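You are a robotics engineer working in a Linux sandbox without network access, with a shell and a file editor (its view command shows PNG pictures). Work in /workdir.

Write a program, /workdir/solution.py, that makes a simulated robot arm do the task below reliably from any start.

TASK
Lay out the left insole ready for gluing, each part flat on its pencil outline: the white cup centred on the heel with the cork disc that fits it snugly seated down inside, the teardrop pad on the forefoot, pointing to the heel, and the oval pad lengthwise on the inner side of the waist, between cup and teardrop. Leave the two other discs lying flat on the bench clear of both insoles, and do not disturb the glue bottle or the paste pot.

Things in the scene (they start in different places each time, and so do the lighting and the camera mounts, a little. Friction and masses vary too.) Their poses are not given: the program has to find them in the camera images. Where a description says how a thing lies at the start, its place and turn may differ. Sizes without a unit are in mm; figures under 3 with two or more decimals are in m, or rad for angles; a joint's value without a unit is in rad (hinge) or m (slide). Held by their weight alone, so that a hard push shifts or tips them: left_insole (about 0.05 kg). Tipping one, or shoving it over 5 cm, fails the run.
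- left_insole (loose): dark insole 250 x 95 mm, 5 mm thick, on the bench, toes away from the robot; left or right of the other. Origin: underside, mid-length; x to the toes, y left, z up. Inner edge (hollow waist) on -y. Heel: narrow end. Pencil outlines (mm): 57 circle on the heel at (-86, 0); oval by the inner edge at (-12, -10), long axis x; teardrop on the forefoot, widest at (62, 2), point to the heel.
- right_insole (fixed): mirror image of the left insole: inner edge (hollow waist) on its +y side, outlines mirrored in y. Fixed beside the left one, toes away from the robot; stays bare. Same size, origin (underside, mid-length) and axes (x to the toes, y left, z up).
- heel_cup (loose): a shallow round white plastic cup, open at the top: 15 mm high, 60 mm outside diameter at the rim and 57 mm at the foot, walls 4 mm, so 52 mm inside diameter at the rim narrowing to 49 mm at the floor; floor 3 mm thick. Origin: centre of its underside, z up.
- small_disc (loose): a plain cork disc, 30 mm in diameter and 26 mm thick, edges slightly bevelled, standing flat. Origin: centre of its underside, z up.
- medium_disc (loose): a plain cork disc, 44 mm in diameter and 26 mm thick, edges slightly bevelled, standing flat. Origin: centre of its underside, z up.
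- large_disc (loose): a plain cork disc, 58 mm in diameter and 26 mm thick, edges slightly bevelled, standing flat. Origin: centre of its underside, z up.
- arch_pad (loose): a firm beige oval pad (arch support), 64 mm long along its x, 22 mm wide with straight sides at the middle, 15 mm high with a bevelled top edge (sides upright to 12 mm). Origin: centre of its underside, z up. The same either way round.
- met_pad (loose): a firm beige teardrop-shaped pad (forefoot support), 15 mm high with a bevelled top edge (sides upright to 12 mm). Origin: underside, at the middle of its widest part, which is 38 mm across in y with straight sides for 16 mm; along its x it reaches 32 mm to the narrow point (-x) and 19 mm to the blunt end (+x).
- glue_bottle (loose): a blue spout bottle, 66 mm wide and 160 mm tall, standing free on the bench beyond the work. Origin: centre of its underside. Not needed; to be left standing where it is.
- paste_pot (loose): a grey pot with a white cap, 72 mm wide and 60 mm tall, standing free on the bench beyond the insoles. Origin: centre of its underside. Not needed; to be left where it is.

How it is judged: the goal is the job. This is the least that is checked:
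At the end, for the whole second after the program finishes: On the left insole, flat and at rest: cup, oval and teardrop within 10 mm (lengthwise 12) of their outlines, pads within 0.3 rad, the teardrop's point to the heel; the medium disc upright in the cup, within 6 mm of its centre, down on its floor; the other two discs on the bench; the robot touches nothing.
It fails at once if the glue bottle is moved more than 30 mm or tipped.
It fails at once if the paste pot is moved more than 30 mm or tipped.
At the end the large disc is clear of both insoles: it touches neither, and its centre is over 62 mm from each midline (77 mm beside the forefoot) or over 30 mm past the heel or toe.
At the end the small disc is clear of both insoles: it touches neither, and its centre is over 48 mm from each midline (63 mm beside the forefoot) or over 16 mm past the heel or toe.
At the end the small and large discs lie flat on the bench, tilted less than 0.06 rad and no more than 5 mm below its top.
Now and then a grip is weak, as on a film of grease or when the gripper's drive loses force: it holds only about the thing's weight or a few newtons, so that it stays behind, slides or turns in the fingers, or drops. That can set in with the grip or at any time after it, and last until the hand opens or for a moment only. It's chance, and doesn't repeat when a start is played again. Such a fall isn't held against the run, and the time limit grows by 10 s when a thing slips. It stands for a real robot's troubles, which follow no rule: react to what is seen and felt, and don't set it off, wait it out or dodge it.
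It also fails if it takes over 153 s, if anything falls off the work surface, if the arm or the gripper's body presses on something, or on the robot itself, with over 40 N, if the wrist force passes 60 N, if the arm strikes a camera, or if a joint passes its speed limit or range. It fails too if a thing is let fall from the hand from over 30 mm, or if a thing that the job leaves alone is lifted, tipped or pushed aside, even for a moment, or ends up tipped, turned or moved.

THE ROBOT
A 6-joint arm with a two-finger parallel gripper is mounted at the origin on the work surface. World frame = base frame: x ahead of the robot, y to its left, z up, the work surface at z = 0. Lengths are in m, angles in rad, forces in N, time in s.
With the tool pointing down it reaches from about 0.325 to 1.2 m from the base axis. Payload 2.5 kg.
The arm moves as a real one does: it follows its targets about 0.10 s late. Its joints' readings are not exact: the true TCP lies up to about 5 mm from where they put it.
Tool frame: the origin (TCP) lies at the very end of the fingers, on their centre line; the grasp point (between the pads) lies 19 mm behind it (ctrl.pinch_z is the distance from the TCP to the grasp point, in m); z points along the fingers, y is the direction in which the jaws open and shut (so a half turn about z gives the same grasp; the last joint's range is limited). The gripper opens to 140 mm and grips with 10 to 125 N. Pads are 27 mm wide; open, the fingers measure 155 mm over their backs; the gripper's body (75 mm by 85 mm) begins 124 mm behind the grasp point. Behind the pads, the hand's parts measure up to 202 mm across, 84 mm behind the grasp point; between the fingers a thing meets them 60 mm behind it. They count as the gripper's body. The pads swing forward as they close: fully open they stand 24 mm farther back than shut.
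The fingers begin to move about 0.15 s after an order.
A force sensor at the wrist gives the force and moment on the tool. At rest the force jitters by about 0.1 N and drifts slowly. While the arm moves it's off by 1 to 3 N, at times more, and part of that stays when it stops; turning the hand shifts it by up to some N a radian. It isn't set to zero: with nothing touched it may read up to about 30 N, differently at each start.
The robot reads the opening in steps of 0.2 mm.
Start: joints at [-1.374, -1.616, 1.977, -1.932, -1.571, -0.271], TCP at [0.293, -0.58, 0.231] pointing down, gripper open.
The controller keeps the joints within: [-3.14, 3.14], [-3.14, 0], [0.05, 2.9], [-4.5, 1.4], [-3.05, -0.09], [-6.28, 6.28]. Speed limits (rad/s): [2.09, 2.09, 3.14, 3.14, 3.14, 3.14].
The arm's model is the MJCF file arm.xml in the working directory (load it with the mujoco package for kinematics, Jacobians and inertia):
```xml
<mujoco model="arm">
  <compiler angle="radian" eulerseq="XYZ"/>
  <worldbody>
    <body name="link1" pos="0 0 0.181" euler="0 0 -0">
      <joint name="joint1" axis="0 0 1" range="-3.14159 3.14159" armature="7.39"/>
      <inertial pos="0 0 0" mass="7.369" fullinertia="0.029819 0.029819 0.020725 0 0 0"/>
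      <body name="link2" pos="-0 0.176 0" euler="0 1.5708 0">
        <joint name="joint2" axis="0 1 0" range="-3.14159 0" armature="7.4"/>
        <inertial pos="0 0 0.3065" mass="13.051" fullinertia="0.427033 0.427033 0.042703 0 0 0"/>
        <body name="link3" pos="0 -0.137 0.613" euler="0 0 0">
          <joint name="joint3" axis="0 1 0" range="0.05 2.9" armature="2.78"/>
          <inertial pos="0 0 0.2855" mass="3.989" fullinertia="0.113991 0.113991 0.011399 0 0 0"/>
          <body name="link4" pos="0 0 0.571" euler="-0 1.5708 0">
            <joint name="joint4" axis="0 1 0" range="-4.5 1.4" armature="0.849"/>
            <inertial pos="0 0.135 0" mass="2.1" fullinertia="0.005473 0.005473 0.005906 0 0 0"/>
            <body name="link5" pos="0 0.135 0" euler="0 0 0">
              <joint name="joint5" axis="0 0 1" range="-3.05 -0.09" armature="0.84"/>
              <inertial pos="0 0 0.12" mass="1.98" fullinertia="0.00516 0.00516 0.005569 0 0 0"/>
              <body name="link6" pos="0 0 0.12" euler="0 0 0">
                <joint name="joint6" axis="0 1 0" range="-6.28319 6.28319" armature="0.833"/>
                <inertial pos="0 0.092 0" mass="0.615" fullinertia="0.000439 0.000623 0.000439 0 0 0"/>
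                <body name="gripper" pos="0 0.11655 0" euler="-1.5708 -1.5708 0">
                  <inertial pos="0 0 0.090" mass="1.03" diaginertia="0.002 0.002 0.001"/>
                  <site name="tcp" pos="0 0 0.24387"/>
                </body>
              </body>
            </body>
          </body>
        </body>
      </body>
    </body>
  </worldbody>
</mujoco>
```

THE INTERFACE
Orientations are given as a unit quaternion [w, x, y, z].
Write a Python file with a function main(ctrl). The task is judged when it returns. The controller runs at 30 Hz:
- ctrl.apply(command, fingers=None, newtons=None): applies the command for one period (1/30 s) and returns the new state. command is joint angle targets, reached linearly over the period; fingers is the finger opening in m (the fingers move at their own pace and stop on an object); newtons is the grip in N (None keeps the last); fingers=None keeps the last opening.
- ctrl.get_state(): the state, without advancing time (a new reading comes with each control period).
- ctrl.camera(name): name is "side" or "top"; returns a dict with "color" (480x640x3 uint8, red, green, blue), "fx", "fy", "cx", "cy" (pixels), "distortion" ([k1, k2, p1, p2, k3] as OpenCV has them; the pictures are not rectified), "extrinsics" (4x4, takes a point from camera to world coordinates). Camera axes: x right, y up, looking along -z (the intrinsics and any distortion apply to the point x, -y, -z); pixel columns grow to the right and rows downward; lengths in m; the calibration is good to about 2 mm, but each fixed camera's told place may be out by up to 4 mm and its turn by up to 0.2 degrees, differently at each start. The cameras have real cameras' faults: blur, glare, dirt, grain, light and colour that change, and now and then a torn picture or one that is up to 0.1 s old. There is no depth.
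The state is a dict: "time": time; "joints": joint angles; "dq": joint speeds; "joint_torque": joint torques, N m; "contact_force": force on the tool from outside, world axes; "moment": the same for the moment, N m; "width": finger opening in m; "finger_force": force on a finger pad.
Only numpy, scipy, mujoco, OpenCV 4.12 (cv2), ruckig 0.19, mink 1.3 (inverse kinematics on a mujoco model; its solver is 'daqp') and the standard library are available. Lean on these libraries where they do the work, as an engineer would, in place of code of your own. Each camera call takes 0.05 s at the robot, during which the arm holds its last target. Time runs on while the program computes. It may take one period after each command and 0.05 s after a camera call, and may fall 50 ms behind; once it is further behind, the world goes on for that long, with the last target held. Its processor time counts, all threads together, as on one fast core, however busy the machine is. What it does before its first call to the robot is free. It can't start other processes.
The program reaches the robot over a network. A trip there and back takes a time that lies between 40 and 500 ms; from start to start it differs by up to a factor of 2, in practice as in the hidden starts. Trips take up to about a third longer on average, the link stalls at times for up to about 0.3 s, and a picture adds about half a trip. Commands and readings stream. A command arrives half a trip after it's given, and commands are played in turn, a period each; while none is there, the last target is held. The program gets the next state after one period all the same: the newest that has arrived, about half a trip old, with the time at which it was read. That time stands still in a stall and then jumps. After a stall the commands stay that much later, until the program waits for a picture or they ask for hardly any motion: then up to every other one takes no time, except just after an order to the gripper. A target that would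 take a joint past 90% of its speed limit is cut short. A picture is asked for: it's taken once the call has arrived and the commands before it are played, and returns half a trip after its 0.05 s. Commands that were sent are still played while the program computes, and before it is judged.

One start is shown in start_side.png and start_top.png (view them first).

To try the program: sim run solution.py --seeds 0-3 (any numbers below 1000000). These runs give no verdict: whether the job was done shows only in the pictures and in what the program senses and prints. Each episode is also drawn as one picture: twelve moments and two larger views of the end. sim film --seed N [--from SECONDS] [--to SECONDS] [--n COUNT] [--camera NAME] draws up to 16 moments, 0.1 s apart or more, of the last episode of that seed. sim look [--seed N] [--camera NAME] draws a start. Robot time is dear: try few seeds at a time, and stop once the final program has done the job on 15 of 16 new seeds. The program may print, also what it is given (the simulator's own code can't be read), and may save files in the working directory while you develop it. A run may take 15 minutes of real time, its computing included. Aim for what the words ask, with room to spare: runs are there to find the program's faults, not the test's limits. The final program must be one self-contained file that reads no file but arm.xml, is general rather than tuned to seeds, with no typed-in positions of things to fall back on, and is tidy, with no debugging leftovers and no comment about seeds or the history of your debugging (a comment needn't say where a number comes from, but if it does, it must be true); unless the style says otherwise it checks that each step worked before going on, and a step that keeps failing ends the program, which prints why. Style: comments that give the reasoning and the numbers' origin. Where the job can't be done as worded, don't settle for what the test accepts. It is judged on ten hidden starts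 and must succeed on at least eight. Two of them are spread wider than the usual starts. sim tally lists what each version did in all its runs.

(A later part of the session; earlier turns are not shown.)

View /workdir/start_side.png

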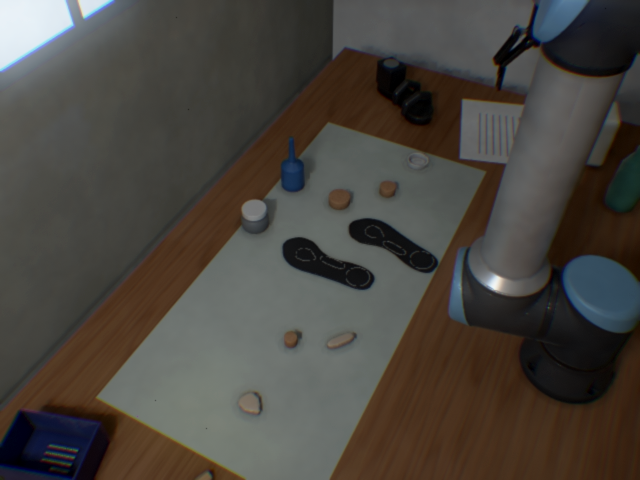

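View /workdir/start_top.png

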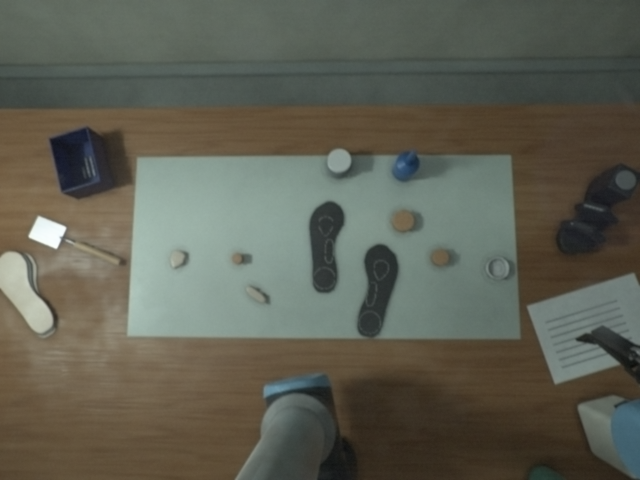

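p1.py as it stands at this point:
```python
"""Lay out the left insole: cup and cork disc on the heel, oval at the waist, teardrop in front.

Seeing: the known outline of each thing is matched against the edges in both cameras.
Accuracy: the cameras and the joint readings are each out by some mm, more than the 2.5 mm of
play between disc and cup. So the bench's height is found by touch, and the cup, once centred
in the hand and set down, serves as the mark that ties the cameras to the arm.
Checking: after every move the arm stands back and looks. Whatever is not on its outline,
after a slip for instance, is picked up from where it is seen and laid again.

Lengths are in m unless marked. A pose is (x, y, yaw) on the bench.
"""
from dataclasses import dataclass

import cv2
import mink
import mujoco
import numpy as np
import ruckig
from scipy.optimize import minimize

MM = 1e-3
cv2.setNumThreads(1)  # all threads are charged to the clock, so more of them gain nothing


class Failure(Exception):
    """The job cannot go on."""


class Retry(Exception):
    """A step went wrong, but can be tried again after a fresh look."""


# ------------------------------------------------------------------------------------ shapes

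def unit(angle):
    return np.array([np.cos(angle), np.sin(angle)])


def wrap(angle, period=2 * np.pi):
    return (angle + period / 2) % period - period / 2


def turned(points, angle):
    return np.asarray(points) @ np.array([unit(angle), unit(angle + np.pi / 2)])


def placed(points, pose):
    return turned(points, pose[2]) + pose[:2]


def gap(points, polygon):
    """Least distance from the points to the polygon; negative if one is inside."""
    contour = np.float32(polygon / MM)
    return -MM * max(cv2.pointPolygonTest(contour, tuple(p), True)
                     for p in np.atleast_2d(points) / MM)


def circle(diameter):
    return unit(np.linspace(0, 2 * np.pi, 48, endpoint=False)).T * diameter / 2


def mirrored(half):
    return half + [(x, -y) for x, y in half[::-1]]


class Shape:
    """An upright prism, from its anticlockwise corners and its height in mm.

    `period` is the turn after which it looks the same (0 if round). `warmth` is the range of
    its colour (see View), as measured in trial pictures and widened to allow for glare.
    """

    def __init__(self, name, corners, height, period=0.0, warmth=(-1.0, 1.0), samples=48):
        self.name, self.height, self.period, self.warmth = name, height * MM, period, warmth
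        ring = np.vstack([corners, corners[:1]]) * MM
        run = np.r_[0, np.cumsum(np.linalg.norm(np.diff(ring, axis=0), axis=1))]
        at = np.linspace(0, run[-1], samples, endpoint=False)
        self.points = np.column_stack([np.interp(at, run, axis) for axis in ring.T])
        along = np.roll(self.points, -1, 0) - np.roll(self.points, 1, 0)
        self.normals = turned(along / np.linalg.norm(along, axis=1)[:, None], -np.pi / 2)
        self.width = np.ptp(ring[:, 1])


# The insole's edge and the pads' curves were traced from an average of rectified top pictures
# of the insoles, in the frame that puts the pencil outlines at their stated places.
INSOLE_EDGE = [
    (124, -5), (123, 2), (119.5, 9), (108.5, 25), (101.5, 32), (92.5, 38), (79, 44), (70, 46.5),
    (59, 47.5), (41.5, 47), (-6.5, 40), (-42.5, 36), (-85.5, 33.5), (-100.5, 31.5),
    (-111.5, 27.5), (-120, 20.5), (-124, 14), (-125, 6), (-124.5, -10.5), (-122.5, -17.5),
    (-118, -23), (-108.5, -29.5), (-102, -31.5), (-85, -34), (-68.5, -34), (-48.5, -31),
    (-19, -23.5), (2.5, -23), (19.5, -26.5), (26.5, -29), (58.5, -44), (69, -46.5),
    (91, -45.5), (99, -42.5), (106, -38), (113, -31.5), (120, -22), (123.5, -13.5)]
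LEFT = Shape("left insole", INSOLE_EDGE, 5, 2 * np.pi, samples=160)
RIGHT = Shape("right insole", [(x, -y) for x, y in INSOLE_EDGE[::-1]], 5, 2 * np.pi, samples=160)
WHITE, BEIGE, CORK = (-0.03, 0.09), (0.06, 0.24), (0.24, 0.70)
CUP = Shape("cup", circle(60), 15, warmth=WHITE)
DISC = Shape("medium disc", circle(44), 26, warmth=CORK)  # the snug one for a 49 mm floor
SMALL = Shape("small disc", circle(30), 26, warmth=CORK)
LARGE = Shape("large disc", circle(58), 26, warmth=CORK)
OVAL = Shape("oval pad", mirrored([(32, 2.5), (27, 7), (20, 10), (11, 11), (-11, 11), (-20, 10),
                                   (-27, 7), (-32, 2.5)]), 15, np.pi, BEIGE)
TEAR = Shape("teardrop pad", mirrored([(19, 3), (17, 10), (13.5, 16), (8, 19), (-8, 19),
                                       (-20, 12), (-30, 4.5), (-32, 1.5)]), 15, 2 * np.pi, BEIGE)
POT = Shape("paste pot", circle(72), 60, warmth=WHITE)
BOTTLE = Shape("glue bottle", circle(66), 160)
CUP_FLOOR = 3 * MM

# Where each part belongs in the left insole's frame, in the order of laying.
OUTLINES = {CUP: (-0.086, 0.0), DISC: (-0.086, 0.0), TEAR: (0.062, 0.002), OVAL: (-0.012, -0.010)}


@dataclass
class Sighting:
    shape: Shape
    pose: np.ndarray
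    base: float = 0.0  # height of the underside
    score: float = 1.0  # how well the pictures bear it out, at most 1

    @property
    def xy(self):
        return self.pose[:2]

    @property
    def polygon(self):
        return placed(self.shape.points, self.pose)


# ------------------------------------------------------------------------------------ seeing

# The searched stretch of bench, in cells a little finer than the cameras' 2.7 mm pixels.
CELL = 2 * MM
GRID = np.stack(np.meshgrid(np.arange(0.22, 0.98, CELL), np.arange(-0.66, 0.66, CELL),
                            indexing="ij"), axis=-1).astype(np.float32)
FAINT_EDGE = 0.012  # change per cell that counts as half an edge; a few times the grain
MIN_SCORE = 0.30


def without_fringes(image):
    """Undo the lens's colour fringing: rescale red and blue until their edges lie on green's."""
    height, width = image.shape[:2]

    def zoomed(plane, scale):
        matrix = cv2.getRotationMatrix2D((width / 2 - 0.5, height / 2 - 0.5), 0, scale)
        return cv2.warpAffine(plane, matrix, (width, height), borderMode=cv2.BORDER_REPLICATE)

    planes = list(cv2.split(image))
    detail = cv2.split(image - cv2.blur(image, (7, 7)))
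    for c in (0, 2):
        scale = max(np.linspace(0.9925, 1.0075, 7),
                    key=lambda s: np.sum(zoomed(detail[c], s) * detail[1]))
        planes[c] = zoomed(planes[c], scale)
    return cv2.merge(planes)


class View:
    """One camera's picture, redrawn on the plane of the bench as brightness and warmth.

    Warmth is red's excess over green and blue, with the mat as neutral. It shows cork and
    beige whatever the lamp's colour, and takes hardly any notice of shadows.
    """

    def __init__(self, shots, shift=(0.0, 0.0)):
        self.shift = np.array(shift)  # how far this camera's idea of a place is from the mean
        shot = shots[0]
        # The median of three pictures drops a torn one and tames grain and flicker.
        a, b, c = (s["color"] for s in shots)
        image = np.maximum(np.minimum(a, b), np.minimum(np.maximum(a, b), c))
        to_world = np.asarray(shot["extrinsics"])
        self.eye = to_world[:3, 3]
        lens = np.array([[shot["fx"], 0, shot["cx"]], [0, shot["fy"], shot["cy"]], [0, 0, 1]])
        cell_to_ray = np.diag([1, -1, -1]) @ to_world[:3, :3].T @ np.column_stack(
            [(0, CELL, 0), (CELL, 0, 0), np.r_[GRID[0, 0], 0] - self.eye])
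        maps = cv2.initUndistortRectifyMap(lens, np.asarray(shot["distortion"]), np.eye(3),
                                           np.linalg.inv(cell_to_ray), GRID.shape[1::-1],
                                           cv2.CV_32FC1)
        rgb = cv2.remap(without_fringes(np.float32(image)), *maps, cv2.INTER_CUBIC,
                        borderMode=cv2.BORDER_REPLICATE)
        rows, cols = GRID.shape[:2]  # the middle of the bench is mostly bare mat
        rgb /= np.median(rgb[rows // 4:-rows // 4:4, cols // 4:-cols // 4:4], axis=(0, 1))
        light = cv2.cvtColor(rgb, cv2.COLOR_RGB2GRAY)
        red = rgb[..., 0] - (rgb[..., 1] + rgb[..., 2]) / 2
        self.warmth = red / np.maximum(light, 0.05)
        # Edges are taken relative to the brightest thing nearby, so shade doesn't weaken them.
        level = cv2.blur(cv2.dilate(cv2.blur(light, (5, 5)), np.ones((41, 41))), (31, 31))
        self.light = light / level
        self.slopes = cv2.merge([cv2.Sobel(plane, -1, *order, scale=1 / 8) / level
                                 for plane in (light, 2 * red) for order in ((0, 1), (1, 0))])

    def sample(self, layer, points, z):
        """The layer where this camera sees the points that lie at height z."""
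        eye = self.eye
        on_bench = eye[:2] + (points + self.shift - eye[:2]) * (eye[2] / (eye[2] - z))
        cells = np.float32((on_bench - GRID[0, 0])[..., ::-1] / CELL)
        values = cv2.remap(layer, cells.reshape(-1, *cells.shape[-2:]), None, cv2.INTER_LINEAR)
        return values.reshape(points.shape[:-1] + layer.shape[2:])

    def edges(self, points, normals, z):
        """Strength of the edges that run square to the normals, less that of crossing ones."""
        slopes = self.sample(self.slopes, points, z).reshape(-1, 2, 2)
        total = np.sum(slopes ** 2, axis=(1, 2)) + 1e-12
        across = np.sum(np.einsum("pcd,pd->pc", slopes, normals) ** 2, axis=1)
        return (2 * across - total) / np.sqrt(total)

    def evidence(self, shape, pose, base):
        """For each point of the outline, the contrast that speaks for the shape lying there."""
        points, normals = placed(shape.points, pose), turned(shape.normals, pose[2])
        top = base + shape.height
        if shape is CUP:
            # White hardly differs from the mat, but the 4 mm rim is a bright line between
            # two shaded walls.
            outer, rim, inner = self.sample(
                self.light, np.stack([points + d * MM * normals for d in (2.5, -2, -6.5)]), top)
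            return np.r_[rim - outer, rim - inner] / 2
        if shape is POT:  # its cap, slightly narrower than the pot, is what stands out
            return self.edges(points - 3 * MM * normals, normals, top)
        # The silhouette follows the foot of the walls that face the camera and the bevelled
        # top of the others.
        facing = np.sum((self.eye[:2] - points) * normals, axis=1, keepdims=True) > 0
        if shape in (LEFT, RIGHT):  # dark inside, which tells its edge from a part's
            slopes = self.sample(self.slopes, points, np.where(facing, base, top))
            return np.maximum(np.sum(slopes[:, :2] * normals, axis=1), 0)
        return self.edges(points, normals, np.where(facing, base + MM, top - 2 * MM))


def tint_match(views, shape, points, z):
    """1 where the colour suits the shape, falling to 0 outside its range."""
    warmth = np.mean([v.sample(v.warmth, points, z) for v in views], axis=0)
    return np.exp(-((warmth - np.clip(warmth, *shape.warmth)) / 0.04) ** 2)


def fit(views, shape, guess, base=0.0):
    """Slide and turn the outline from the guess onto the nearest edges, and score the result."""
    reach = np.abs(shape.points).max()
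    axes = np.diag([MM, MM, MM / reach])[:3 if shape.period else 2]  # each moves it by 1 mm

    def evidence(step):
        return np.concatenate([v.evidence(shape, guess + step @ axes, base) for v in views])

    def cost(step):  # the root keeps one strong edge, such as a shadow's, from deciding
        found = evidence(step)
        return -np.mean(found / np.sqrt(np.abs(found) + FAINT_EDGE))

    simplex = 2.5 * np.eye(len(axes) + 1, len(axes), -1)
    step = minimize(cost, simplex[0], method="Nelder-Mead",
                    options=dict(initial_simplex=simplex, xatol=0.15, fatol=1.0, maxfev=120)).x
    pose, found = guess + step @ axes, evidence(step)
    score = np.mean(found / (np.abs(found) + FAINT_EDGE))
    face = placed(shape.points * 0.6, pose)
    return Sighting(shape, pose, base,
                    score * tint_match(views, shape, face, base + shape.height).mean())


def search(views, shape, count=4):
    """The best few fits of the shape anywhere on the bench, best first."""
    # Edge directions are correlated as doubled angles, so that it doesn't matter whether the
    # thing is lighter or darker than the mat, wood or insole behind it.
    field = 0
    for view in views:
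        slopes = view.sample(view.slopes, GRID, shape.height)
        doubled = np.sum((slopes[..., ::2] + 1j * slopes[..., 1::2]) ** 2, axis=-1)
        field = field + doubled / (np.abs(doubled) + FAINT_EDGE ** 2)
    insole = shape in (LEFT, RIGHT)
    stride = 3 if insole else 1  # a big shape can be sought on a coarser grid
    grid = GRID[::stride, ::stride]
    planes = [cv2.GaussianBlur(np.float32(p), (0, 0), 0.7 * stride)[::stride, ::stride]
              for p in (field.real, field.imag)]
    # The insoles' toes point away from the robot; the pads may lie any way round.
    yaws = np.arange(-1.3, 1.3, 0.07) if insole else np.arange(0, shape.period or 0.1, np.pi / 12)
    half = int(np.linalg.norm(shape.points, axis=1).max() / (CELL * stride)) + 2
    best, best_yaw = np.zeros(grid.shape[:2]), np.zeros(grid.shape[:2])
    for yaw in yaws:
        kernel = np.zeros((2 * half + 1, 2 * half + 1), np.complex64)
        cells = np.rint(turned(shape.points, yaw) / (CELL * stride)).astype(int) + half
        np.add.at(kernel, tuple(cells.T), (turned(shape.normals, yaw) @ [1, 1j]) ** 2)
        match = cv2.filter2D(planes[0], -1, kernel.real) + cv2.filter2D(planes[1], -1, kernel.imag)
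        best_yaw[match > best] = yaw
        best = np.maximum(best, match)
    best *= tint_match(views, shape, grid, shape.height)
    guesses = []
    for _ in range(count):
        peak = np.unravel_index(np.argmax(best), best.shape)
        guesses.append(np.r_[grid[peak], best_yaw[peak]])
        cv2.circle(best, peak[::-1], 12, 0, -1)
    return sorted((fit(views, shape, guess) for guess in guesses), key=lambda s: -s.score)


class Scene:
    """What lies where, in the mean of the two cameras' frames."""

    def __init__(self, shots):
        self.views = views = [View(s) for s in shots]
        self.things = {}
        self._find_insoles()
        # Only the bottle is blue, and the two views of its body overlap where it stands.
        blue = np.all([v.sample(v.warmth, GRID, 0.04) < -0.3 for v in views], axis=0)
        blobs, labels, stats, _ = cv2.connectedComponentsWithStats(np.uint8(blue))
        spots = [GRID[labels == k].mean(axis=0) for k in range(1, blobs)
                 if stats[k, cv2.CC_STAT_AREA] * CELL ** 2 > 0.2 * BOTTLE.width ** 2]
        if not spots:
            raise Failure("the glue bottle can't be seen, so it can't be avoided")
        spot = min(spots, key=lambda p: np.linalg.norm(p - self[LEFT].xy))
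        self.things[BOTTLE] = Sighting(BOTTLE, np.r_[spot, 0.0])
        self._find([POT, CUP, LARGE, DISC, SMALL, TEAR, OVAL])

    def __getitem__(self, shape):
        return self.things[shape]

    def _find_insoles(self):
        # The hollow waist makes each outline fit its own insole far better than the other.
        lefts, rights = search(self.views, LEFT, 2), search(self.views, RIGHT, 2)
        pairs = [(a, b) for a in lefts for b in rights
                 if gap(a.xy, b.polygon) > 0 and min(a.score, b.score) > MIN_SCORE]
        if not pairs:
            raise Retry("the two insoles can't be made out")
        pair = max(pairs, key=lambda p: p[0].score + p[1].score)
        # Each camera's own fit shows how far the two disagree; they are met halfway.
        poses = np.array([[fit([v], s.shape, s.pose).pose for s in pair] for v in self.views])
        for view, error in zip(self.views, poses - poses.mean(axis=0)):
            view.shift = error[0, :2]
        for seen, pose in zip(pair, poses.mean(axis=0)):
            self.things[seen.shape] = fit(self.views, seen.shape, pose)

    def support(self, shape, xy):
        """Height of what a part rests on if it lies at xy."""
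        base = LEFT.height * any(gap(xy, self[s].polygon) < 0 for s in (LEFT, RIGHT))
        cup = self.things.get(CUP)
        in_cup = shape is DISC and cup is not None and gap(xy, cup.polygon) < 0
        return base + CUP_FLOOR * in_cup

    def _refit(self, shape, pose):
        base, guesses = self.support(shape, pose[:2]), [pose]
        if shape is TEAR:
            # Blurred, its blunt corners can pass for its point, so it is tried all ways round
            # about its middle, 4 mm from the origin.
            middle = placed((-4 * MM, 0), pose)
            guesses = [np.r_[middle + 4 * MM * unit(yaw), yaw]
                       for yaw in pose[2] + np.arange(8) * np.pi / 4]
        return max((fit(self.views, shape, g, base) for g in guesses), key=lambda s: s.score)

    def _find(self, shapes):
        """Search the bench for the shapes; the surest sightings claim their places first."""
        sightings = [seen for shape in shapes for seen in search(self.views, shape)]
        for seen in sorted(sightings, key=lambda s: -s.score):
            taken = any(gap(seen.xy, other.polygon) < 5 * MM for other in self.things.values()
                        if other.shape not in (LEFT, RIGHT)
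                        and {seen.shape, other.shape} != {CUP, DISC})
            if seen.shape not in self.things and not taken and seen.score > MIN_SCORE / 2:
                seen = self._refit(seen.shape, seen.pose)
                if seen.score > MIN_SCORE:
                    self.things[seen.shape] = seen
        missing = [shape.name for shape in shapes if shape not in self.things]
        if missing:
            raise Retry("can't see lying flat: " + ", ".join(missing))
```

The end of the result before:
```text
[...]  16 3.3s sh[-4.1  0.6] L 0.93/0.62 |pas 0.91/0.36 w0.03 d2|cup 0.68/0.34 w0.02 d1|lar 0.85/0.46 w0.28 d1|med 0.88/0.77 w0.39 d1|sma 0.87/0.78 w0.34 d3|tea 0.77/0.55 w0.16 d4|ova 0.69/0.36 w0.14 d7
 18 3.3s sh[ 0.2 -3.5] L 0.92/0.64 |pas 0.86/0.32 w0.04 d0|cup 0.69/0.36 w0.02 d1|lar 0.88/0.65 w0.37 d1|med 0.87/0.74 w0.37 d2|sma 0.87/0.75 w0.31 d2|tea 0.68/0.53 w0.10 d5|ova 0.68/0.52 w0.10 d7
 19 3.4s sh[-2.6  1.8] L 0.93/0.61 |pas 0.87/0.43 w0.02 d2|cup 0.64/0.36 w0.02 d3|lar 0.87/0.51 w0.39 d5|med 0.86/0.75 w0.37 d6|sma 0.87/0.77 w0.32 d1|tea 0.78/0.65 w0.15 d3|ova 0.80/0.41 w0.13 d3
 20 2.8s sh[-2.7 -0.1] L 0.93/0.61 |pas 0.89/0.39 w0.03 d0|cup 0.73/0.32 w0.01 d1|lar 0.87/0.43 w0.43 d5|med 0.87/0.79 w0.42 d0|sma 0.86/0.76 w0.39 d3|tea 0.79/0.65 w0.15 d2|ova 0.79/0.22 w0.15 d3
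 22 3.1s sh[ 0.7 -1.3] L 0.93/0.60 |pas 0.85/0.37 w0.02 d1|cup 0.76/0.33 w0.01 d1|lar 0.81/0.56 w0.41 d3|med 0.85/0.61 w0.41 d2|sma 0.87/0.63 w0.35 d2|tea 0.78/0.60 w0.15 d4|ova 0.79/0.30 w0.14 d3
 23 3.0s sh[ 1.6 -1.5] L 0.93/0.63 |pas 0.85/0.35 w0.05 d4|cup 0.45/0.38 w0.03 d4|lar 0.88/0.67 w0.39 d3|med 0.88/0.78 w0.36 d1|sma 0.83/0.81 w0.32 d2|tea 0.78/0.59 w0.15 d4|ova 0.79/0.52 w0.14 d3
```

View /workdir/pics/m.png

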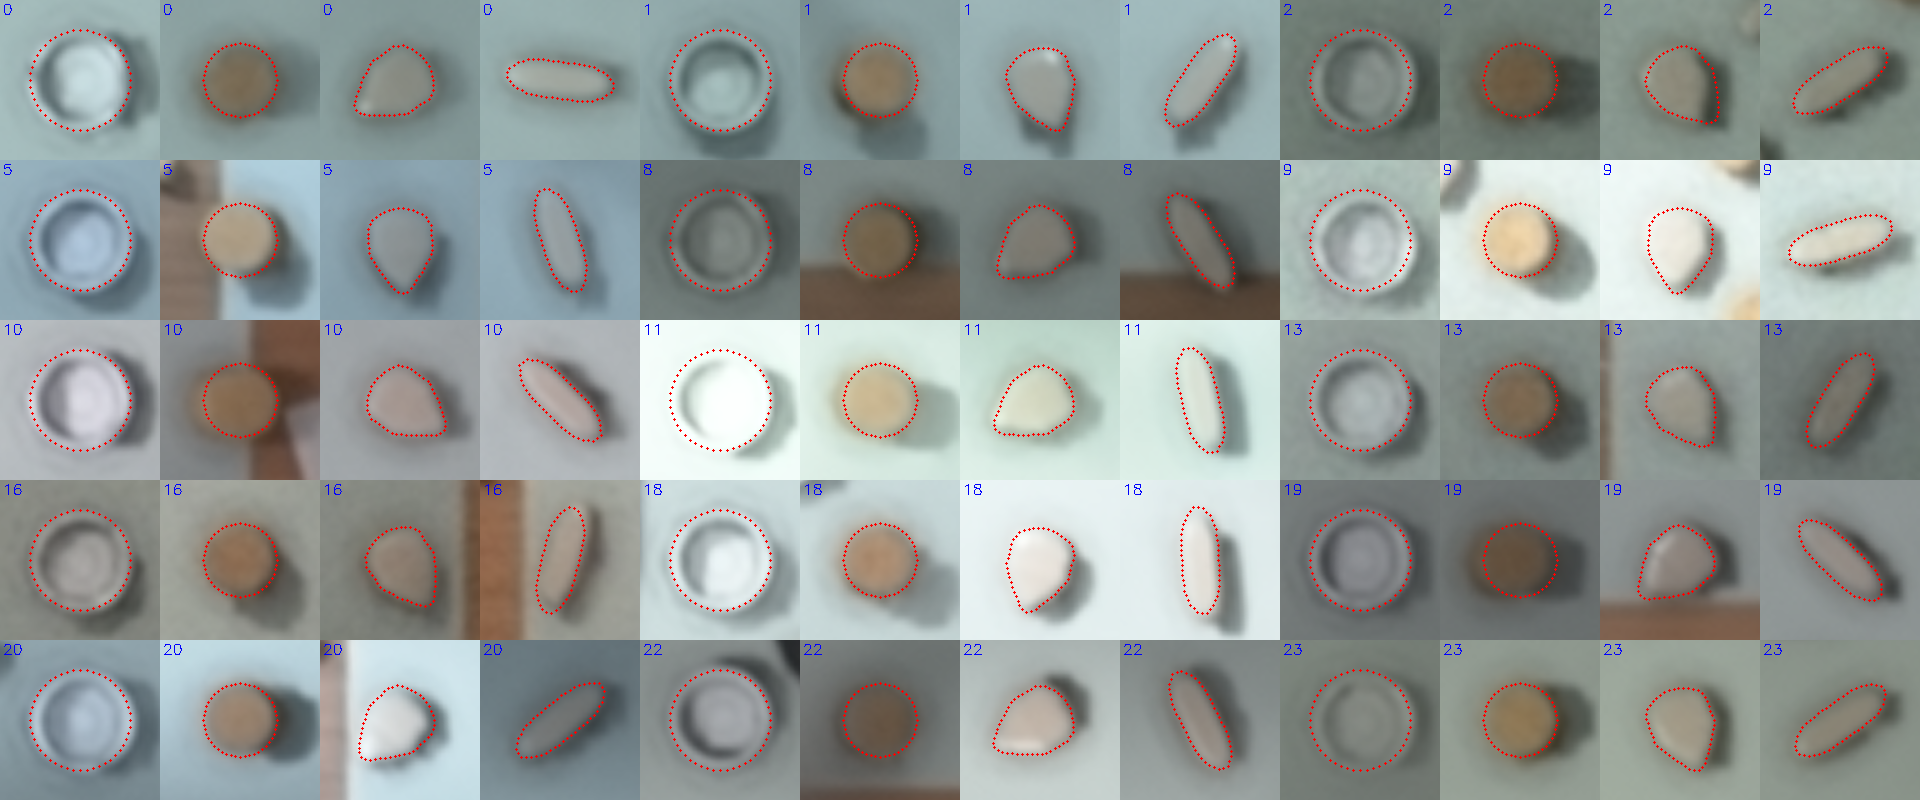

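```bash
cd /workdir; python - <<'E'
s=open('p1.py').read()
s=s.replace('''    def evidence(self, shape, pose, base):
        """For each point of the outline, the contrast that speaks for the shape lying there."""
        points, normals = placed(shape.points, pose), turned(shape.normals, pose[2])
''','''    def evidence(self, shape, pose, base, grown=0.0):
        """For each point of the outline, the contrast that speaks for the shape lying there."""
        normals = turned(shape.normals, pose[2])
        points = placed(shape.points, pose) + grown * normals
''')
s=s.replace('''    def evidence(step):
        return np.concatenate([v.evidence(shape, guess + step @ axes, base) for v in views])
''','''    def evidence(step, grown=0.0):
        return np.concatenate([v.evidence(shape, guess + step @ axes, base, grown) for v in views])
''')
s=s.replace('''    score = np.mean(found / (np.abs(found) + FAINT_EDGE))
''','''    # A stronger edge just inside or outside means the size is wrong: the discs' radii differ
    # by 7 mm, which is little more than the blur.
    strongest = np.max([np.abs(found), evidence(step, -4 * MM), evidence(step, 4 * MM)], axis=0)
    score = np.mean(found / (strongest + FAINT_EDGE))
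''')
s=s.replace('''    face = placed(shape.points * 0.6, pose)
    return Sighting(shape, pose, base,
                    score * tint_match(views, shape, face, base + shape.height).mean())
''','''    if by_colour:
        face = placed(shape.points * 0.6, pose)
        score *= tint_match(views, shape, face, base + shape.height).mean()
    return Sighting(shape, pose, base, score)
''').replace("def fit(views, shape, guess, base=0.0):","def fit(views, shape, guess, base=0.0, by_colour=True):")
s=s.replace('''    return np.asarray(points) @ np.array([unit(angle), unit(angle + np.pi / 2)])
''','''    cos, sin = np.cos(angle), np.sin(angle)
    return np.asarray(points) @ np.array([[cos, sin], [-sin, cos]])
''')
s+='''
    def update(self, shots):
        """Look for each part where it is believed to be, and search for those that aren't."""
        self.views = [View(s, old.shift) for s, old in zip(shots, self.views)]
        # Parts hide some of the insole's edge, so the first, bare fit is kept unless it moved.
        insole = fit(self.views, LEFT, self[LEFT].pose)
        if insole.score > SURE_SCORE and np.abs(insole.polygon - self[LEFT].polygon).max() > 2 * MM:
            self.things[LEFT] = insole
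        lost = []
        for shape in (DISC, CUP, TEAR, OVAL, SMALL, LARGE):
            believed = self.things.pop(shape, None)
            seen = believed and self._refit(shape, believed.pose)
            if seen and seen.score > (MIN_SCORE if shape is CUP else SURE_SCORE):
                self.things[shape] = seen
            else:
                lost.append(shape)
        self._find(lost)
'''
s=s.replace("MIN_SCORE = 0.30\n","MIN_SCORE, SURE_SCORE = 0.30, 0.50\n")
s=s.replace('''        return max((fit(self.views, shape, g, base) for g in guesses), key=lambda s: s.score)
''','''        filled = shape is CUP and DISC in self.things and gap(pose[:2], self[DISC].polygon) < 0
        return max((fit(self.views, shape, guess, base, by_colour=not filled) for guess in guesses),
                   key=lambda s: s.score)
''')
s+='''

# ------------------------------------------------------------------------------------ moving

PERIOD = 1 / 30
# Many times the parts' weight, yet a part that is pressed on slides in the fingers well before
# the wrist's limit of 60 N.
GRIP_NEWTONS = 15
TOUCH_NEWTONS = 2.0  # creeping, the force reading strays by under 1 N
FLY_HEIGHT = 0.21  # the empty hand passes over the 160 mm bottle


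def swing(opening):
    """How far the fingertips stand behind the TCP at this opening.

    They ride on 100 mm links, which gives the stated 24 mm when fully open and agrees within
    0.5 mm with trial touches of the bench at openings of 80 and 130 mm.
    """
    return 0.1 - np.sqrt(0.1 ** 2 - (opening / 2 - 0.005) ** 2)


class Arm:
    """The arm with its hand pointing down. A tool pose is (x, y, z, yaw) by the joint readings."""

    def __init__(self, ctrl):
        self.model = mink.Configuration(mujoco.MjModel.from_xml_path("arm.xml"))
        self.task = mink.FrameTask("tcp", "site", position_cost=1.0, orientation_cost=0.3)
        self.ctrl = ctrl
        self.state = ctrl.get_state()
        self.joints = np.array(self.state["joints"])  # the last targets
        self.start = self.pose
        self.held = None  # the opening at which a part is held

    def forward(self, joints):
        self.model.update(np.asarray(joints))
        frame = self.model.get_transform_frame_to_world("tcp", "site").as_matrix()
        # The yaw is summed from the joints, so that it doesn't wrap round.
        return np.r_[frame[:3, 3], joints[0] - joints[5]]

    def inverse(self, pose):
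        """Joints for the pose, followed in short steps from the present ones to keep the elbow."""
        now = self.pose
        steps = int(np.max(np.abs(pose - now) / (0.05, 0.05, 0.05, 0.3))) + 1
        for x, y, z, yaw in [*np.linspace(now, pose, steps + 1)[1:], pose, pose]:
            down = mink.SO3(np.r_[0.0, unit(yaw / 2), 0.0])
            self.task.set_target(mink.SE3.from_rotation_and_translation(down, np.r_[x, y, z]))
            self.model.integrate_inplace(
                mink.solve_ik(self.model, [self.task], 1.0, "daqp", damping=1e-6, limits=[]), 1.0)
        joints = self.model.q
        low, high = self.model.model.jnt_range.T
        if np.abs(self.forward(joints) - pose).max() > MM or any((joints < low) | (joints > high)):
            raise Failure(f"the arm can't reach {np.round(pose, 3)}")
        return joints

    @property
    def pose(self):
        return self.forward(self.joints)

    def step(self, joints=None, fingers=None):
        if joints is not None:
            self.joints = joints
        self.state = self.ctrl.apply(self.joints, fingers, GRIP_NEWTONS)

    def wait(self, done, what, seconds=4.0):
        for _ in range(int(seconds / PERIOD)):
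            self.step()
            if done():
                return
        raise Retry(f"waited in vain for {what}")

    def settle(self):
        self.wait(lambda: np.abs(self.state["joints"] - self.joints).max() < 1e-3
                  and np.abs(self.state["dq"]).max() < 0.005, "the arm to come to rest")

    def lost_part(self):
        """The fingers are told to shut, so they close in as soon as the part leaves them."""
        return self.held is not None and self.state["width"] < self.held - 5 * MM

    def _follow(self, start, goal, speed, to_joints):
        """Play a jerk-limited straight move; brake if the part is lost on the way."""
        size = len(start)
        planner = ruckig.Ruckig(size, PERIOD)
        wish, out = ruckig.InputParameter(size), ruckig.OutputParameter(size)
        wish.current_position = np.zeros(size)
        wish.target_position = np.round(goal - start, 5)
        wish.max_velocity, wish.max_acceleration, wish.max_jerk = speed, 4 * speed, 40 * speed
        wish.synchronization = ruckig.Synchronization.Phase
        working = True
        while working:
            working = planner.update(wish, out) == ruckig.Result.Working
            out.pass_to_input(wish)
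            self.step(to_joints(start + out.new_position))
            if self.lost_part():
                wish.control_interface = ruckig.ControlInterface.Velocity
        if self.lost_part():
            raise Retry("it slipped out of the fingers")

    def line(self, xy=None, z=None, yaw=None, speed=0.4):
        """Move the tool in a straight line; what isn't given stays as it is."""
        now = self.pose
        goal = np.r_[now[:2] if xy is None else xy, now[2] if z is None else z,
                     now[3] if yaw is None else yaw]
        self._follow(now, goal, np.array([speed, speed, speed, 1.7]), self.inverse)

    def fly(self, xy, yaw):
        """Rise above everything, then cross at some 60 % of the joints' speed limits."""
        if self.pose[2] < FLY_HEIGHT - MM:
            self.line(z=FLY_HEIGHT)
        goal = self.inverse(np.r_[xy, FLY_HEIGHT, yaw])
        self._follow(self.joints, goal, np.array([1.2, 1.2, 1.5, 1.9, 1.9, 1.9]), np.array)

    def nearest_yaw(self, yaw, period=np.pi):
        """The equivalent yaw that needs least turning, keeping well inside the wrist's range."""
        now = np.clip(self.pose[3], -2.0, 2.0)
        return now + wrap(yaw - now, period)

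    def feel_down(self, lowest, lead):
        """Creep down until something is touched; return that height, or None if nothing was.

        The target never gets more than `lead` ahead of the height last reported, so that
        however late the readings come, the arm presses no deeper than that.
        """
        self.settle()
        readings = []
        for _ in range(4):
            self.step()
            readings.append(self.state["contact_force"][2])
        pose = self.pose
        for _ in range(int(20 / PERIOD)):
            height = self.forward(self.state["joints"])[2]
            if self.lost_part():
                raise Retry("it slipped out of the fingers")
            if self.state["contact_force"][2] - np.median(readings) > TOUCH_NEWTONS:
                pose[2] = height
                self.step(self.inverse(pose))
                return height
            if height < lowest + 0.2 * MM:
                return None
            pose[2] = min(pose[2], max(pose[2] - lead / 10, height - lead, lowest))
            self.step(self.inverse(pose))
        raise Retry("the hand doesn't go down")

    def _ease_fingers(self, opening):
        """Lead the fingers at 60 mm/s, so that they nudge a light part rather than flick it."""
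        now = self.state["width"]
        for width in np.linspace(now, opening, int(abs(opening - now) / (0.06 * PERIOD)) + 2):
            self.step(fingers=width)

    def grip(self, width):
        """Close on a part; the opening tells whether it is the right one, squarely held."""
        self._ease_fingers(width - 2 * MM)
        self.step(fingers=0.0)
        history = {}

        def stopped():
            now, opening = self.state["time"], self.state["width"]
            history[now] = opening
            earlier = [w for t, w in history.items() if t < now - 0.15]
            touching = self.state["finger_force"] > 0 or opening < width + 2 * MM
            return touching and earlier and abs(earlier[-1] - opening) < 0.3 * MM

        self.wait(stopped, "the fingers to close")
        if abs(self.state["width"] - width) > 2.5 * MM:
            raise Retry(f"the fingers closed to {self.state['width'] / MM:.1f} mm "
                        f"instead of {width / MM:.0f}")
        self.held = self.state["width"]

    def release(self, room=5 * MM):
        self.held = None
        opening = min(self.state["width"] + 2 * room, 0.14)
        self._ease_fingers(opening)
        self.wait(lambda: self.state["width"] > opening - room, "the fingers to open")


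# ---------------------------------------------------------------------------------- planning

TIP_GAP = 3.5 * MM  # fingertips stay this far above whatever is under them
CARRY_HEIGHT = 45 * MM  # clears the disc in the cup (34 mm); a part that falls hardly bounces
# How far the hand may land from where the cameras put a thing: by the stated errors of camera
# and arm at first, and by what varies over the bench once the two are tied together.
DOUBT_AT_FIRST, DOUBT_TIED = 11 * MM, 4 * MM


def box(half_x, y_from, y_to):
    """Points that fill a rectangle and its mirror image across the tool's x axis."""
    ys = np.linspace(y_from, y_to, 3)
    return np.array([(x, y) for x in np.linspace(-half_x, half_x, 4) for y in (*ys, *-ys)])


def clearance(scene, others, pose, width, opening):
    """Room between the others and the hand at a pose, closing from the opening to the width."""
    fingers = box(13.5 * MM, width / 2, opening / 2 + 7.5 * MM)  # pads are 27 by 7.5 mm
    # Tall things meet the links behind the pads, which span 202 mm when fully open.
    outlines = {POT: box(20 * MM, 0, opening / 2 + 25 * MM),
                BOTTLE: box(20 * MM, 0, 65 * MM + opening / 4)}
    return min(gap(placed(outlines.get(s, fingers), pose), scene[s].polygon) for s in others)


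def neighbours(scene, shape):
    """What the fingers must keep clear of; on the disc they stay above the cup's rim."""
    return [s for s in scene.things
            if s not in (shape, LEFT, RIGHT) and (shape, s) != (DISC, CUP)]


@dataclass
class Grasp:
    yaw: float
    opening: float
    room: float  # how far off the hand may be before a finger comes down on something


def best_grasp(scene, shape, xy, yaw, doubt):
    """The opening that leaves most room between the part itself and its neighbours."""
    grasps = []
    for margin in np.linspace(doubt + 7 * MM, 3 * MM, 6):
        opening = shape.width + 2 * margin
        room = clearance(scene, neighbours(scene, shape), np.r_[xy, yaw], shape.width, opening)
        grasps.append(Grasp(yaw, opening, min(margin, room)))
        if room > margin:
            break
    return max(grasps, key=lambda g: g.room)


def plan_grasps(scene, shape, pose, doubt, hand_yaw, crosswise=False):
    """One grasp, or two at right angles. Pads are held by their straight sides."""
    if shape.period:
        return [best_grasp(scene, shape, pose[:2], pose[2], doubt)]
    plans = []
    for turn in sorted(np.arange(-6, 6) * np.pi / 12, key=abs):
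        plans.append([best_grasp(scene, shape, pose[:2], hand_yaw + turn + k * np.pi / 2, doubt)
                      for k in range(1 + crosswise)])
        if least_room(plans[-1]) > doubt + 6 * MM:
            break
    return max(plans, key=least_room)


def least_room(grasps):
    return min(grasp.room for grasp in grasps)


def reachable_spots():
    spots = GRID[::12, ::12].reshape(-1, 2)
    return spots[(spots[:, 0] > 0.36) & (spots[:, 0] < 0.8) & (np.abs(spots[:, 1]) < 0.48)]


def free_spot(scene, near, room):
    """The nearest place on the bench with this much room all round."""
    for spot in sorted(reachable_spots(), key=lambda p: np.linalg.norm(p - near)):
        if all(gap(spot, seen.polygon) > room for seen in scene.things.values()):
            return spot
    raise Failure("there is no free place on the bench")


def plan_route(scene, start, goal):
    """Waypoints and height for carrying a part past the things that must not be disturbed."""
    # Each is the thing's radius, the hand's at its height, and a margin.
    berths = {BOTTLE: 0.14, POT: 0.11, LARGE: 0.07, SMALL: 0.06}

    def distances(via, shape):
        path = np.vstack([np.linspace(start, via, 20), np.linspace(via, goal, 20)])
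        return np.linalg.norm(path - scene[shape].xy, axis=-1)

    vias = np.vstack([goal, reachable_spots()])
    cost = np.linalg.norm(vias - start, axis=1) + np.linalg.norm(vias - goal, axis=1)
    cost[1:] += 0.1  # a corner takes about as long as 0.1 m of way
    for shape, berth in berths.items():
        cost += 20 * np.maximum(berth - distances(vias, shape).min(axis=0), 0)
    choice = np.argmin(cost)
    # Where a tall thing stands too close to go round, go over it.
    heights = [shape.height + 15 * MM for shape in (BOTTLE, POT)
               if distances(vias[choice], shape).min() < berths[shape] - 25 * MM]
    return [vias[choice], goal] if choice else [goal], max([CARRY_HEIGHT, *heights])


# ----------------------------------------------------------------------------------- the job

# A part is laid again if it is further off than this: under half of what the job allows
# (10 mm, 0.3 rad), which leaves the rest for errors in seeing.
GOOD_PLACE, GOOD_TURN = 3.5 * MM, 0.1
LAST_START = 153 - 22  # s; laying one part and looking at it takes up to some 20 s
TRIES = 5


class Job:
    def __init__(self, ctrl):
        self.arm = Arm(ctrl)
        self.scene = None
        self.bench = 0.0  # the bench's height by the joint readings
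        self.offset = np.zeros(2)  # a place by the joint readings, less that by the cameras
        self.doubt = DOUBT_AT_FIRST
        self.felt_flat = set()  # parts that came down on their support at the right height
        self.tries = dict.fromkeys(OUTLINES, 0)

    def say(self, text):
        print(f"{self.arm.state['time']:5.1f} s: {text}")

    def look(self):
        """Stand back where the arm started, out of both cameras' way, and update the scene."""
        arm = self.arm
        if self.scene:
            arm.fly(arm.start[:2], arm.nearest_yaw(arm.start[3]))
        for _ in range(3):
            rounds = [[arm.ctrl.camera(name) for name in ("top", "side")] for _ in range(3)]
            shots = list(zip(*rounds))
            try:
                if self.scene:
                    self.scene.update(shots)
                else:
                    self.scene = Scene(shots)
            except Retry as trouble:
                reason = str(trouble)
                self.say(reason)
            else:
                arm.step()
                return
        raise Failure(reason)

    def feel_bench(self):
        """Touch the bench beside the insole: 5 mm of error is too much for 12 mm high sides."""
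        arm = self.arm
        arm.step(fingers=0.0)
        arm.fly(free_spot(self.scene, self.scene[LEFT].xy - (0.04, 0), 0.05), arm.pose[3])
        arm.line(z=15 * MM)
        arm.line(z=6 * MM, speed=0.05)
        # Fingertips on the bench push back some 45 N per mm, hence the very short lead.
        self.bench = arm.feel_down(-8 * MM, lead=0.5 * MM)
        if self.bench is None:
            raise Failure("the bench can't be felt where it should be")

    def target(self, shape):
        """Where the part belongs: on its outline, or in the cup wherever that now stands."""
        insole = self.scene[LEFT].pose
        return np.r_[self.scene[CUP].xy if shape is DISC else placed(OUTLINES[shape], insole),
                     insole[2]]

    def error(self, shape):
        miss = self.scene[shape].pose - self.target(shape)
        return np.linalg.norm(miss[:2]), abs(wrap(miss[2], shape.period)) if shape.period else 0.0

    def is_laid(self, shape):
        distance, turn = self.error(shape)
        return shape in self.felt_flat and distance < GOOD_PLACE and turn < GOOD_TURN

    def grasps_for(self, shape):
        # A grip centres a part only along the jaws. Gripping twice, at right angles, centres a
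        # round one exactly, as the disc needs, and the cup while it has to serve as the mark.
        crosswise = shape is DISC or self.doubt > DOUBT_TIED
        return plan_grasps(self.scene, shape, self.scene[shape].pose, self.doubt, 0.0, crosswise)

    def pick(self, shape, grasps):
        """Take hold of the part; return the TCP's height above its underside."""
        arm, seen = self.arm, self.scene[shape]
        tips = TIP_GAP
        if shape is DISC:  # held by what will stand above the cup's rim
            tips += CUP.height - CUP_FLOOR
        elif seen.base == 0 and any(
                clearance(self.scene, (LEFT, RIGHT), np.r_[seen.xy, g.yaw], shape.width, g.opening)
                < self.doubt for g in grasps):
            tips = LEFT.height + 2.5 * MM  # a finger comes down over an insole's edge
        hold = tips - swing(shape.width)
        height = self.bench + seen.base + hold
        for grasp in grasps:
            if grasp is grasps[0]:
                arm.step(fingers=grasp.opening)
                arm.fly(seen.xy + self.offset, arm.nearest_yaw(grasp.yaw))
            else:
                arm.release()
                arm.line(z=self.bench + CARRY_HEIGHT)
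                arm.step(fingers=grasp.opening)
                arm.line(yaw=arm.nearest_yaw(grasp.yaw))
            if grasp.room > self.doubt:
                arm.line(z=height, speed=0.3)
            else:  # a tight place: feel the way down from the height of the discs' tops
                arm.line(z=max(height, self.bench + DISC.height + TIP_GAP))
                if arm.feel_down(height, lead=1.2 * MM) is not None:
                    raise Retry("a finger came down on something")
            arm.grip(shape.width)
        return hold

    def carry(self, shape, hold, pose):
        """Bring the held part over the pose."""
        arm, seen = self.arm, self.scene[shape]
        here, yaw = arm.pose[:2] - self.offset, arm.pose[3]
        waypoints, height = plan_route(self.scene, here, pose[:2])
        if shape.period:
            turn = wrap(pose[2] - seen.pose[2], shape.period)
            if abs(yaw + turn) > 4.5:  # the long way round, to stay in the wrist's range
                turn -= np.sign(turn) * shape.period
        else:
            turn = plan_grasps(self.scene, shape, pose, DOUBT_TIED, yaw)[0].yaw - yaw
        arm.line(z=self.bench + height + hold, speed=0.15)
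        for count, xy in enumerate(waypoints, 1):
            arm.line(xy + self.offset, yaw=yaw + turn * count / len(waypoints), speed=0.22)
        self.scene.things[shape] = Sighting(shape, pose, self.scene.support(shape, pose[:2]))

    def lower(self, shape, hold):
        """Lower the held part until it touches; return how much higher than expected that was."""
        rest = self.bench + self.scene[shape].base + hold
        # Start feeling above the cup's rim for the disc. For the others, allow for a part that
        # has slid down in the fingers.
        self.arm.line(z=rest + (15 if shape is DISC else 8) * MM, speed=0.15)
        touch = self.arm.feel_down(rest - 5 * MM, lead=2 * MM)
        return -5 * MM if touch is None else touch - rest

    def lay(self, shape, grasps):
        """Move one part to its place, and learn from where it is then seen."""
        arm, goal = self.arm, self.target(shape)
        self.felt_flat.discard(shape)
        try:
            hold = self.pick(shape, grasps)
            self.carry(shape, hold, goal)
            early = self.lower(shape, hold)
            if shape is DISC and early > 9 * MM:
                # The rim is 12 mm above the floor. Let go there, the disc would topple, so it
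                # goes back on the bench, and the cup is laid anew to renew the mark.
                self.carry(shape, hold, np.r_[free_spot(self.scene, goal[:2], 0.06), 0.0])
                self.lower(shape, hold)
                self.felt_flat.discard(CUP)
                self.doubt = DOUBT_AT_FIRST
                raise Retry("it caught on the cup's rim")
            if abs(early) > 3.5 * MM:
                raise Retry(f"it touched down {early / MM:+.1f} mm from the expected height")
            arm.release()
            self.felt_flat.add(shape)
        except Retry as trouble:
            self.say(f"{shape.name}: {trouble}")
            arm.release()
        hand = arm.pose
        self.look()
        if shape in self.felt_flat and shape is not DISC:
            self.tie(hand, self.scene[shape], centred=len(grasps) == 2)

    def tie(self, hand, seen, centred):
        """Correct the offset between arm and cameras from a part that both have located."""
        miss = hand[:2] - seen.xy - self.offset
        if np.linalg.norm(miss) > self.doubt + 5 * MM:
            return  # too far to be a matter of calibration: the part has shifted
        if centred:
            self.offset, self.doubt = self.offset + miss, DOUBT_TIED
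        else:  # a single grip fixes it only along the jaws; average with what is known
            jaws = unit(hand[3] + np.pi / 2)
            self.offset = self.offset + jaws * (miss @ jaws) / 2

    def next_part(self):
        """The first part still to be laid that the fingers have room for, and its grasps."""
        waiting = [shape for shape in OUTLINES if not self.is_laid(shape)]
        if CUP in waiting:  # all else relies on it
            waiting = [CUP]
        return max(((shape, self.grasps_for(shape)) for shape in waiting), default=None,
                   key=lambda plan: min(least_room(plan[1]), 2 * self.doubt))

    def report(self):
        for shape in OUTLINES:
            distance, turn = self.error(shape)
            self.say(f"{shape.name} seen {distance / MM:.1f} mm and {turn:.2f} rad from its place")

    def run(self):
        self.look()
        self.feel_bench()
        while plan := self.next_part():
            shape = plan[0]
            if self.tries[shape] == TRIES:
                raise Failure(f"the {shape.name} is still not in place after {TRIES} tries")
            if self.arm.state["time"] > LAST_START:
                raise Failure(f"no time is left to lay the {shape.name}")
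            self.tries[shape] += 1
            self.lay(*plan)
        self.report()


def main(ctrl):
    job = Job(ctrl)
    try:
        job.run()
        job.say("the insole is laid out")
    except (Failure, Retry) as trouble:
        job.say(f"stopped: {trouble}")
'''
open('solution.py','w').write(s)
E
cat > hooks.txt <<'E'


# ---- development hooks
import pickle as _pk, time as _tm
_main=main
def main(ctrl):
    tag=[None]; n=[0]; log=[None]
    def wrapm(cls,name,after):
        f=getattr(cls,name)
        def g(self,*a,**k):
            r=f(self,*a,**k); after(self,r,*a,**k); return r
        setattr(cls,name,g)
    def saving(name):
        f=getattr(Scene,name)
        def g(self,shots):
            if tag[0] is None:
                tag[0]='%05d'%(shots[0][0]['extrinsics'][0][3]*1e7%1e5); print('tag',tag[0]); log[0]=open(f'data/log{tag[0]}.txt','w',buffering=1)
            _pk.dump(dict(top=shots[0],side=shots[1]),open(f'data/s{tag[0]}_{n[0]}.pkl','wb')); n[0]+=1
            return f(self,shots)
        setattr(Scene,name,g)
    saving('__init__'); saving('update')
    def looked(j,r):
        L=j.scene[LEFT].pose
        j.say('look '+' '.join('%s(%.1f,%.1f%s)%.2f'%(s.name[:3],*turned(j.scene[s].xy-(placed(OUTLINES.get(s,(0,0)),L)),-L[2])*1e3,',%.2f'%wrap(j.scene[s].pose[2]-L[2],s.period) if s.period else '',j.scene[s].score) for s in (CUP,DISC,TEAR,OVAL,SMALL,LARGE))+' L%s off%s'%(np.round(L,4),np.round(j.offset*1e3,1)))
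    wrapm(Job,'look',looked)
    wrapm(Job,'feel_bench',lambda j,r:j.say('bench %.1f'%(j.bench*1e3)))
    wrapm(Job,'pick',lambda j,r,s,g:j.say('  picked %s hold %.1f w %.1f F %.1f room %.0f'%(s.name,r*1e3,j.arm.state['width']*1e3,j.arm.state['finger_force'],least_room(g)*1e3)))
    wrapm(Job,'lower',lambda j,r,*a:j.say('  early %.1f w %.1f F %.1f'%(r*1e3,j.arm.state['width']*1e3,j.arm.state['finger_force'])))
    def st(a,r,*x,**k):
        s=a.state
        if log[0]: print(*np.round(np.r_[s['time'],a.forward(s['joints'])*[1e3,1e3,1e3,1],s['contact_force'],s['width']*1e3,s['finger_force']],2),file=log[0])
    wrapm(Arm,'step',st)
    _main(ctrl)
E
cat solution.py hooks.txt > dbg.py; rm p1.py; sed -i "s/'p1'/'solution'/" tv.py; sim run dbg.py --seeds 0 --film
```

```text
seed 0: ran (63.43 s, 2.56 s of it while the program computed)
  peaks (forces smoothed over 0.04 s; joint_speed as a share of its limit): {'wrist_N': 14.02, 'joint_speed': 0.57}
  printed:
    tag 86260
      4.1 s: look cup(-72.1,268.9)0.61 med(82.8,-422.3)0.86 tea(-47.0,-599.4,-0.80)0.74 ova(2.0,139.3,-1.53)0.77 sma(-214.4,194.8)0.86 lar(-157.9,-415.9)0.86 L[ 0.6429  0.1519 -0.1742] off[0. 0.]
     10.7 s: bench 2.2
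     14.8 s: cup: the fingers closed to 57.1 mm instead of 60
     20.7 s: look cup(-72.3,270.6)0.61 med(82.7,-422.3)0.86 tea(-47.1,-599.7,-0.82)0.74 ova(1.9,139.4,-1.53)0.77 sma(-214.4,194.8)0.86 lar(-157.9,-415.9)0.86 L[ 0.6429  0.1519 -0.1742] off[0. 0.]
     25.1 s: cup: the fingers closed to 57.1 mm instead of 60
     31.3 s: look cup(-72.4,272.3)0.62 med(82.7,-422.2)0.86 tea(-47.1,-599.6,-0.81)0.74 ova(1.9,139.2,-1.51)0.77 sma(-214.4,194.8)0.87 lar(-157.9,-415.9)0.86 L[ 0.6429  0.1519 -0.1742] off[0. 0.]
     35.7 s: cup: the fingers closed to 57.1 mm instead of 60
     41.6 s: look cup(-72.4,273.8)0.62 med(82.7,-422.2)0.86 tea(-47.4,-599.6,-0.82)0.74 ova(1.9,139.2,-1.51)0.77 sma(-214.4,194.8)0.86 lar(-157.9,-416.0)0.86 L[ 0.6429  0.1519 -0.1742] off[0. 0.]
     46.0 s: cup: the fingers closed to 57.1 mm instead of 60
     51.7 s: look cup(-72.6,275.5)0.60 med(82.7,-422.2)0.86 tea(-47.2,-599.6,-0.82)0.74 ova(1.9,139.5,-1.51)0.77 sma(-214.4,194.8)0.86 lar(-157.9,-415.8)0.86 L[ 0.6429  0.1519 -0.1742] off[0. 0.]
     56.0 s: cup: the fingers closed to 57.1 mm instead of 60
     61.9 s: look cup(-72.7,277.1)0.60 med(82.7,-422.2)0.86 tea(-47.2,-599.8,-0.82)0.74 ova(1.9,139.3,-1.51)0.77 sma(-214.4,194.8)0.87 lar(-157.9,-415.8)0.86 L[ 0.6429  0.1519 -0.1742] off[0. 0.]
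     61.9 s: stopped: the cup is still not in place after 5 tries
seed 0 drawn, picture: /workdir/pics/film_18_0.png
1 run
```

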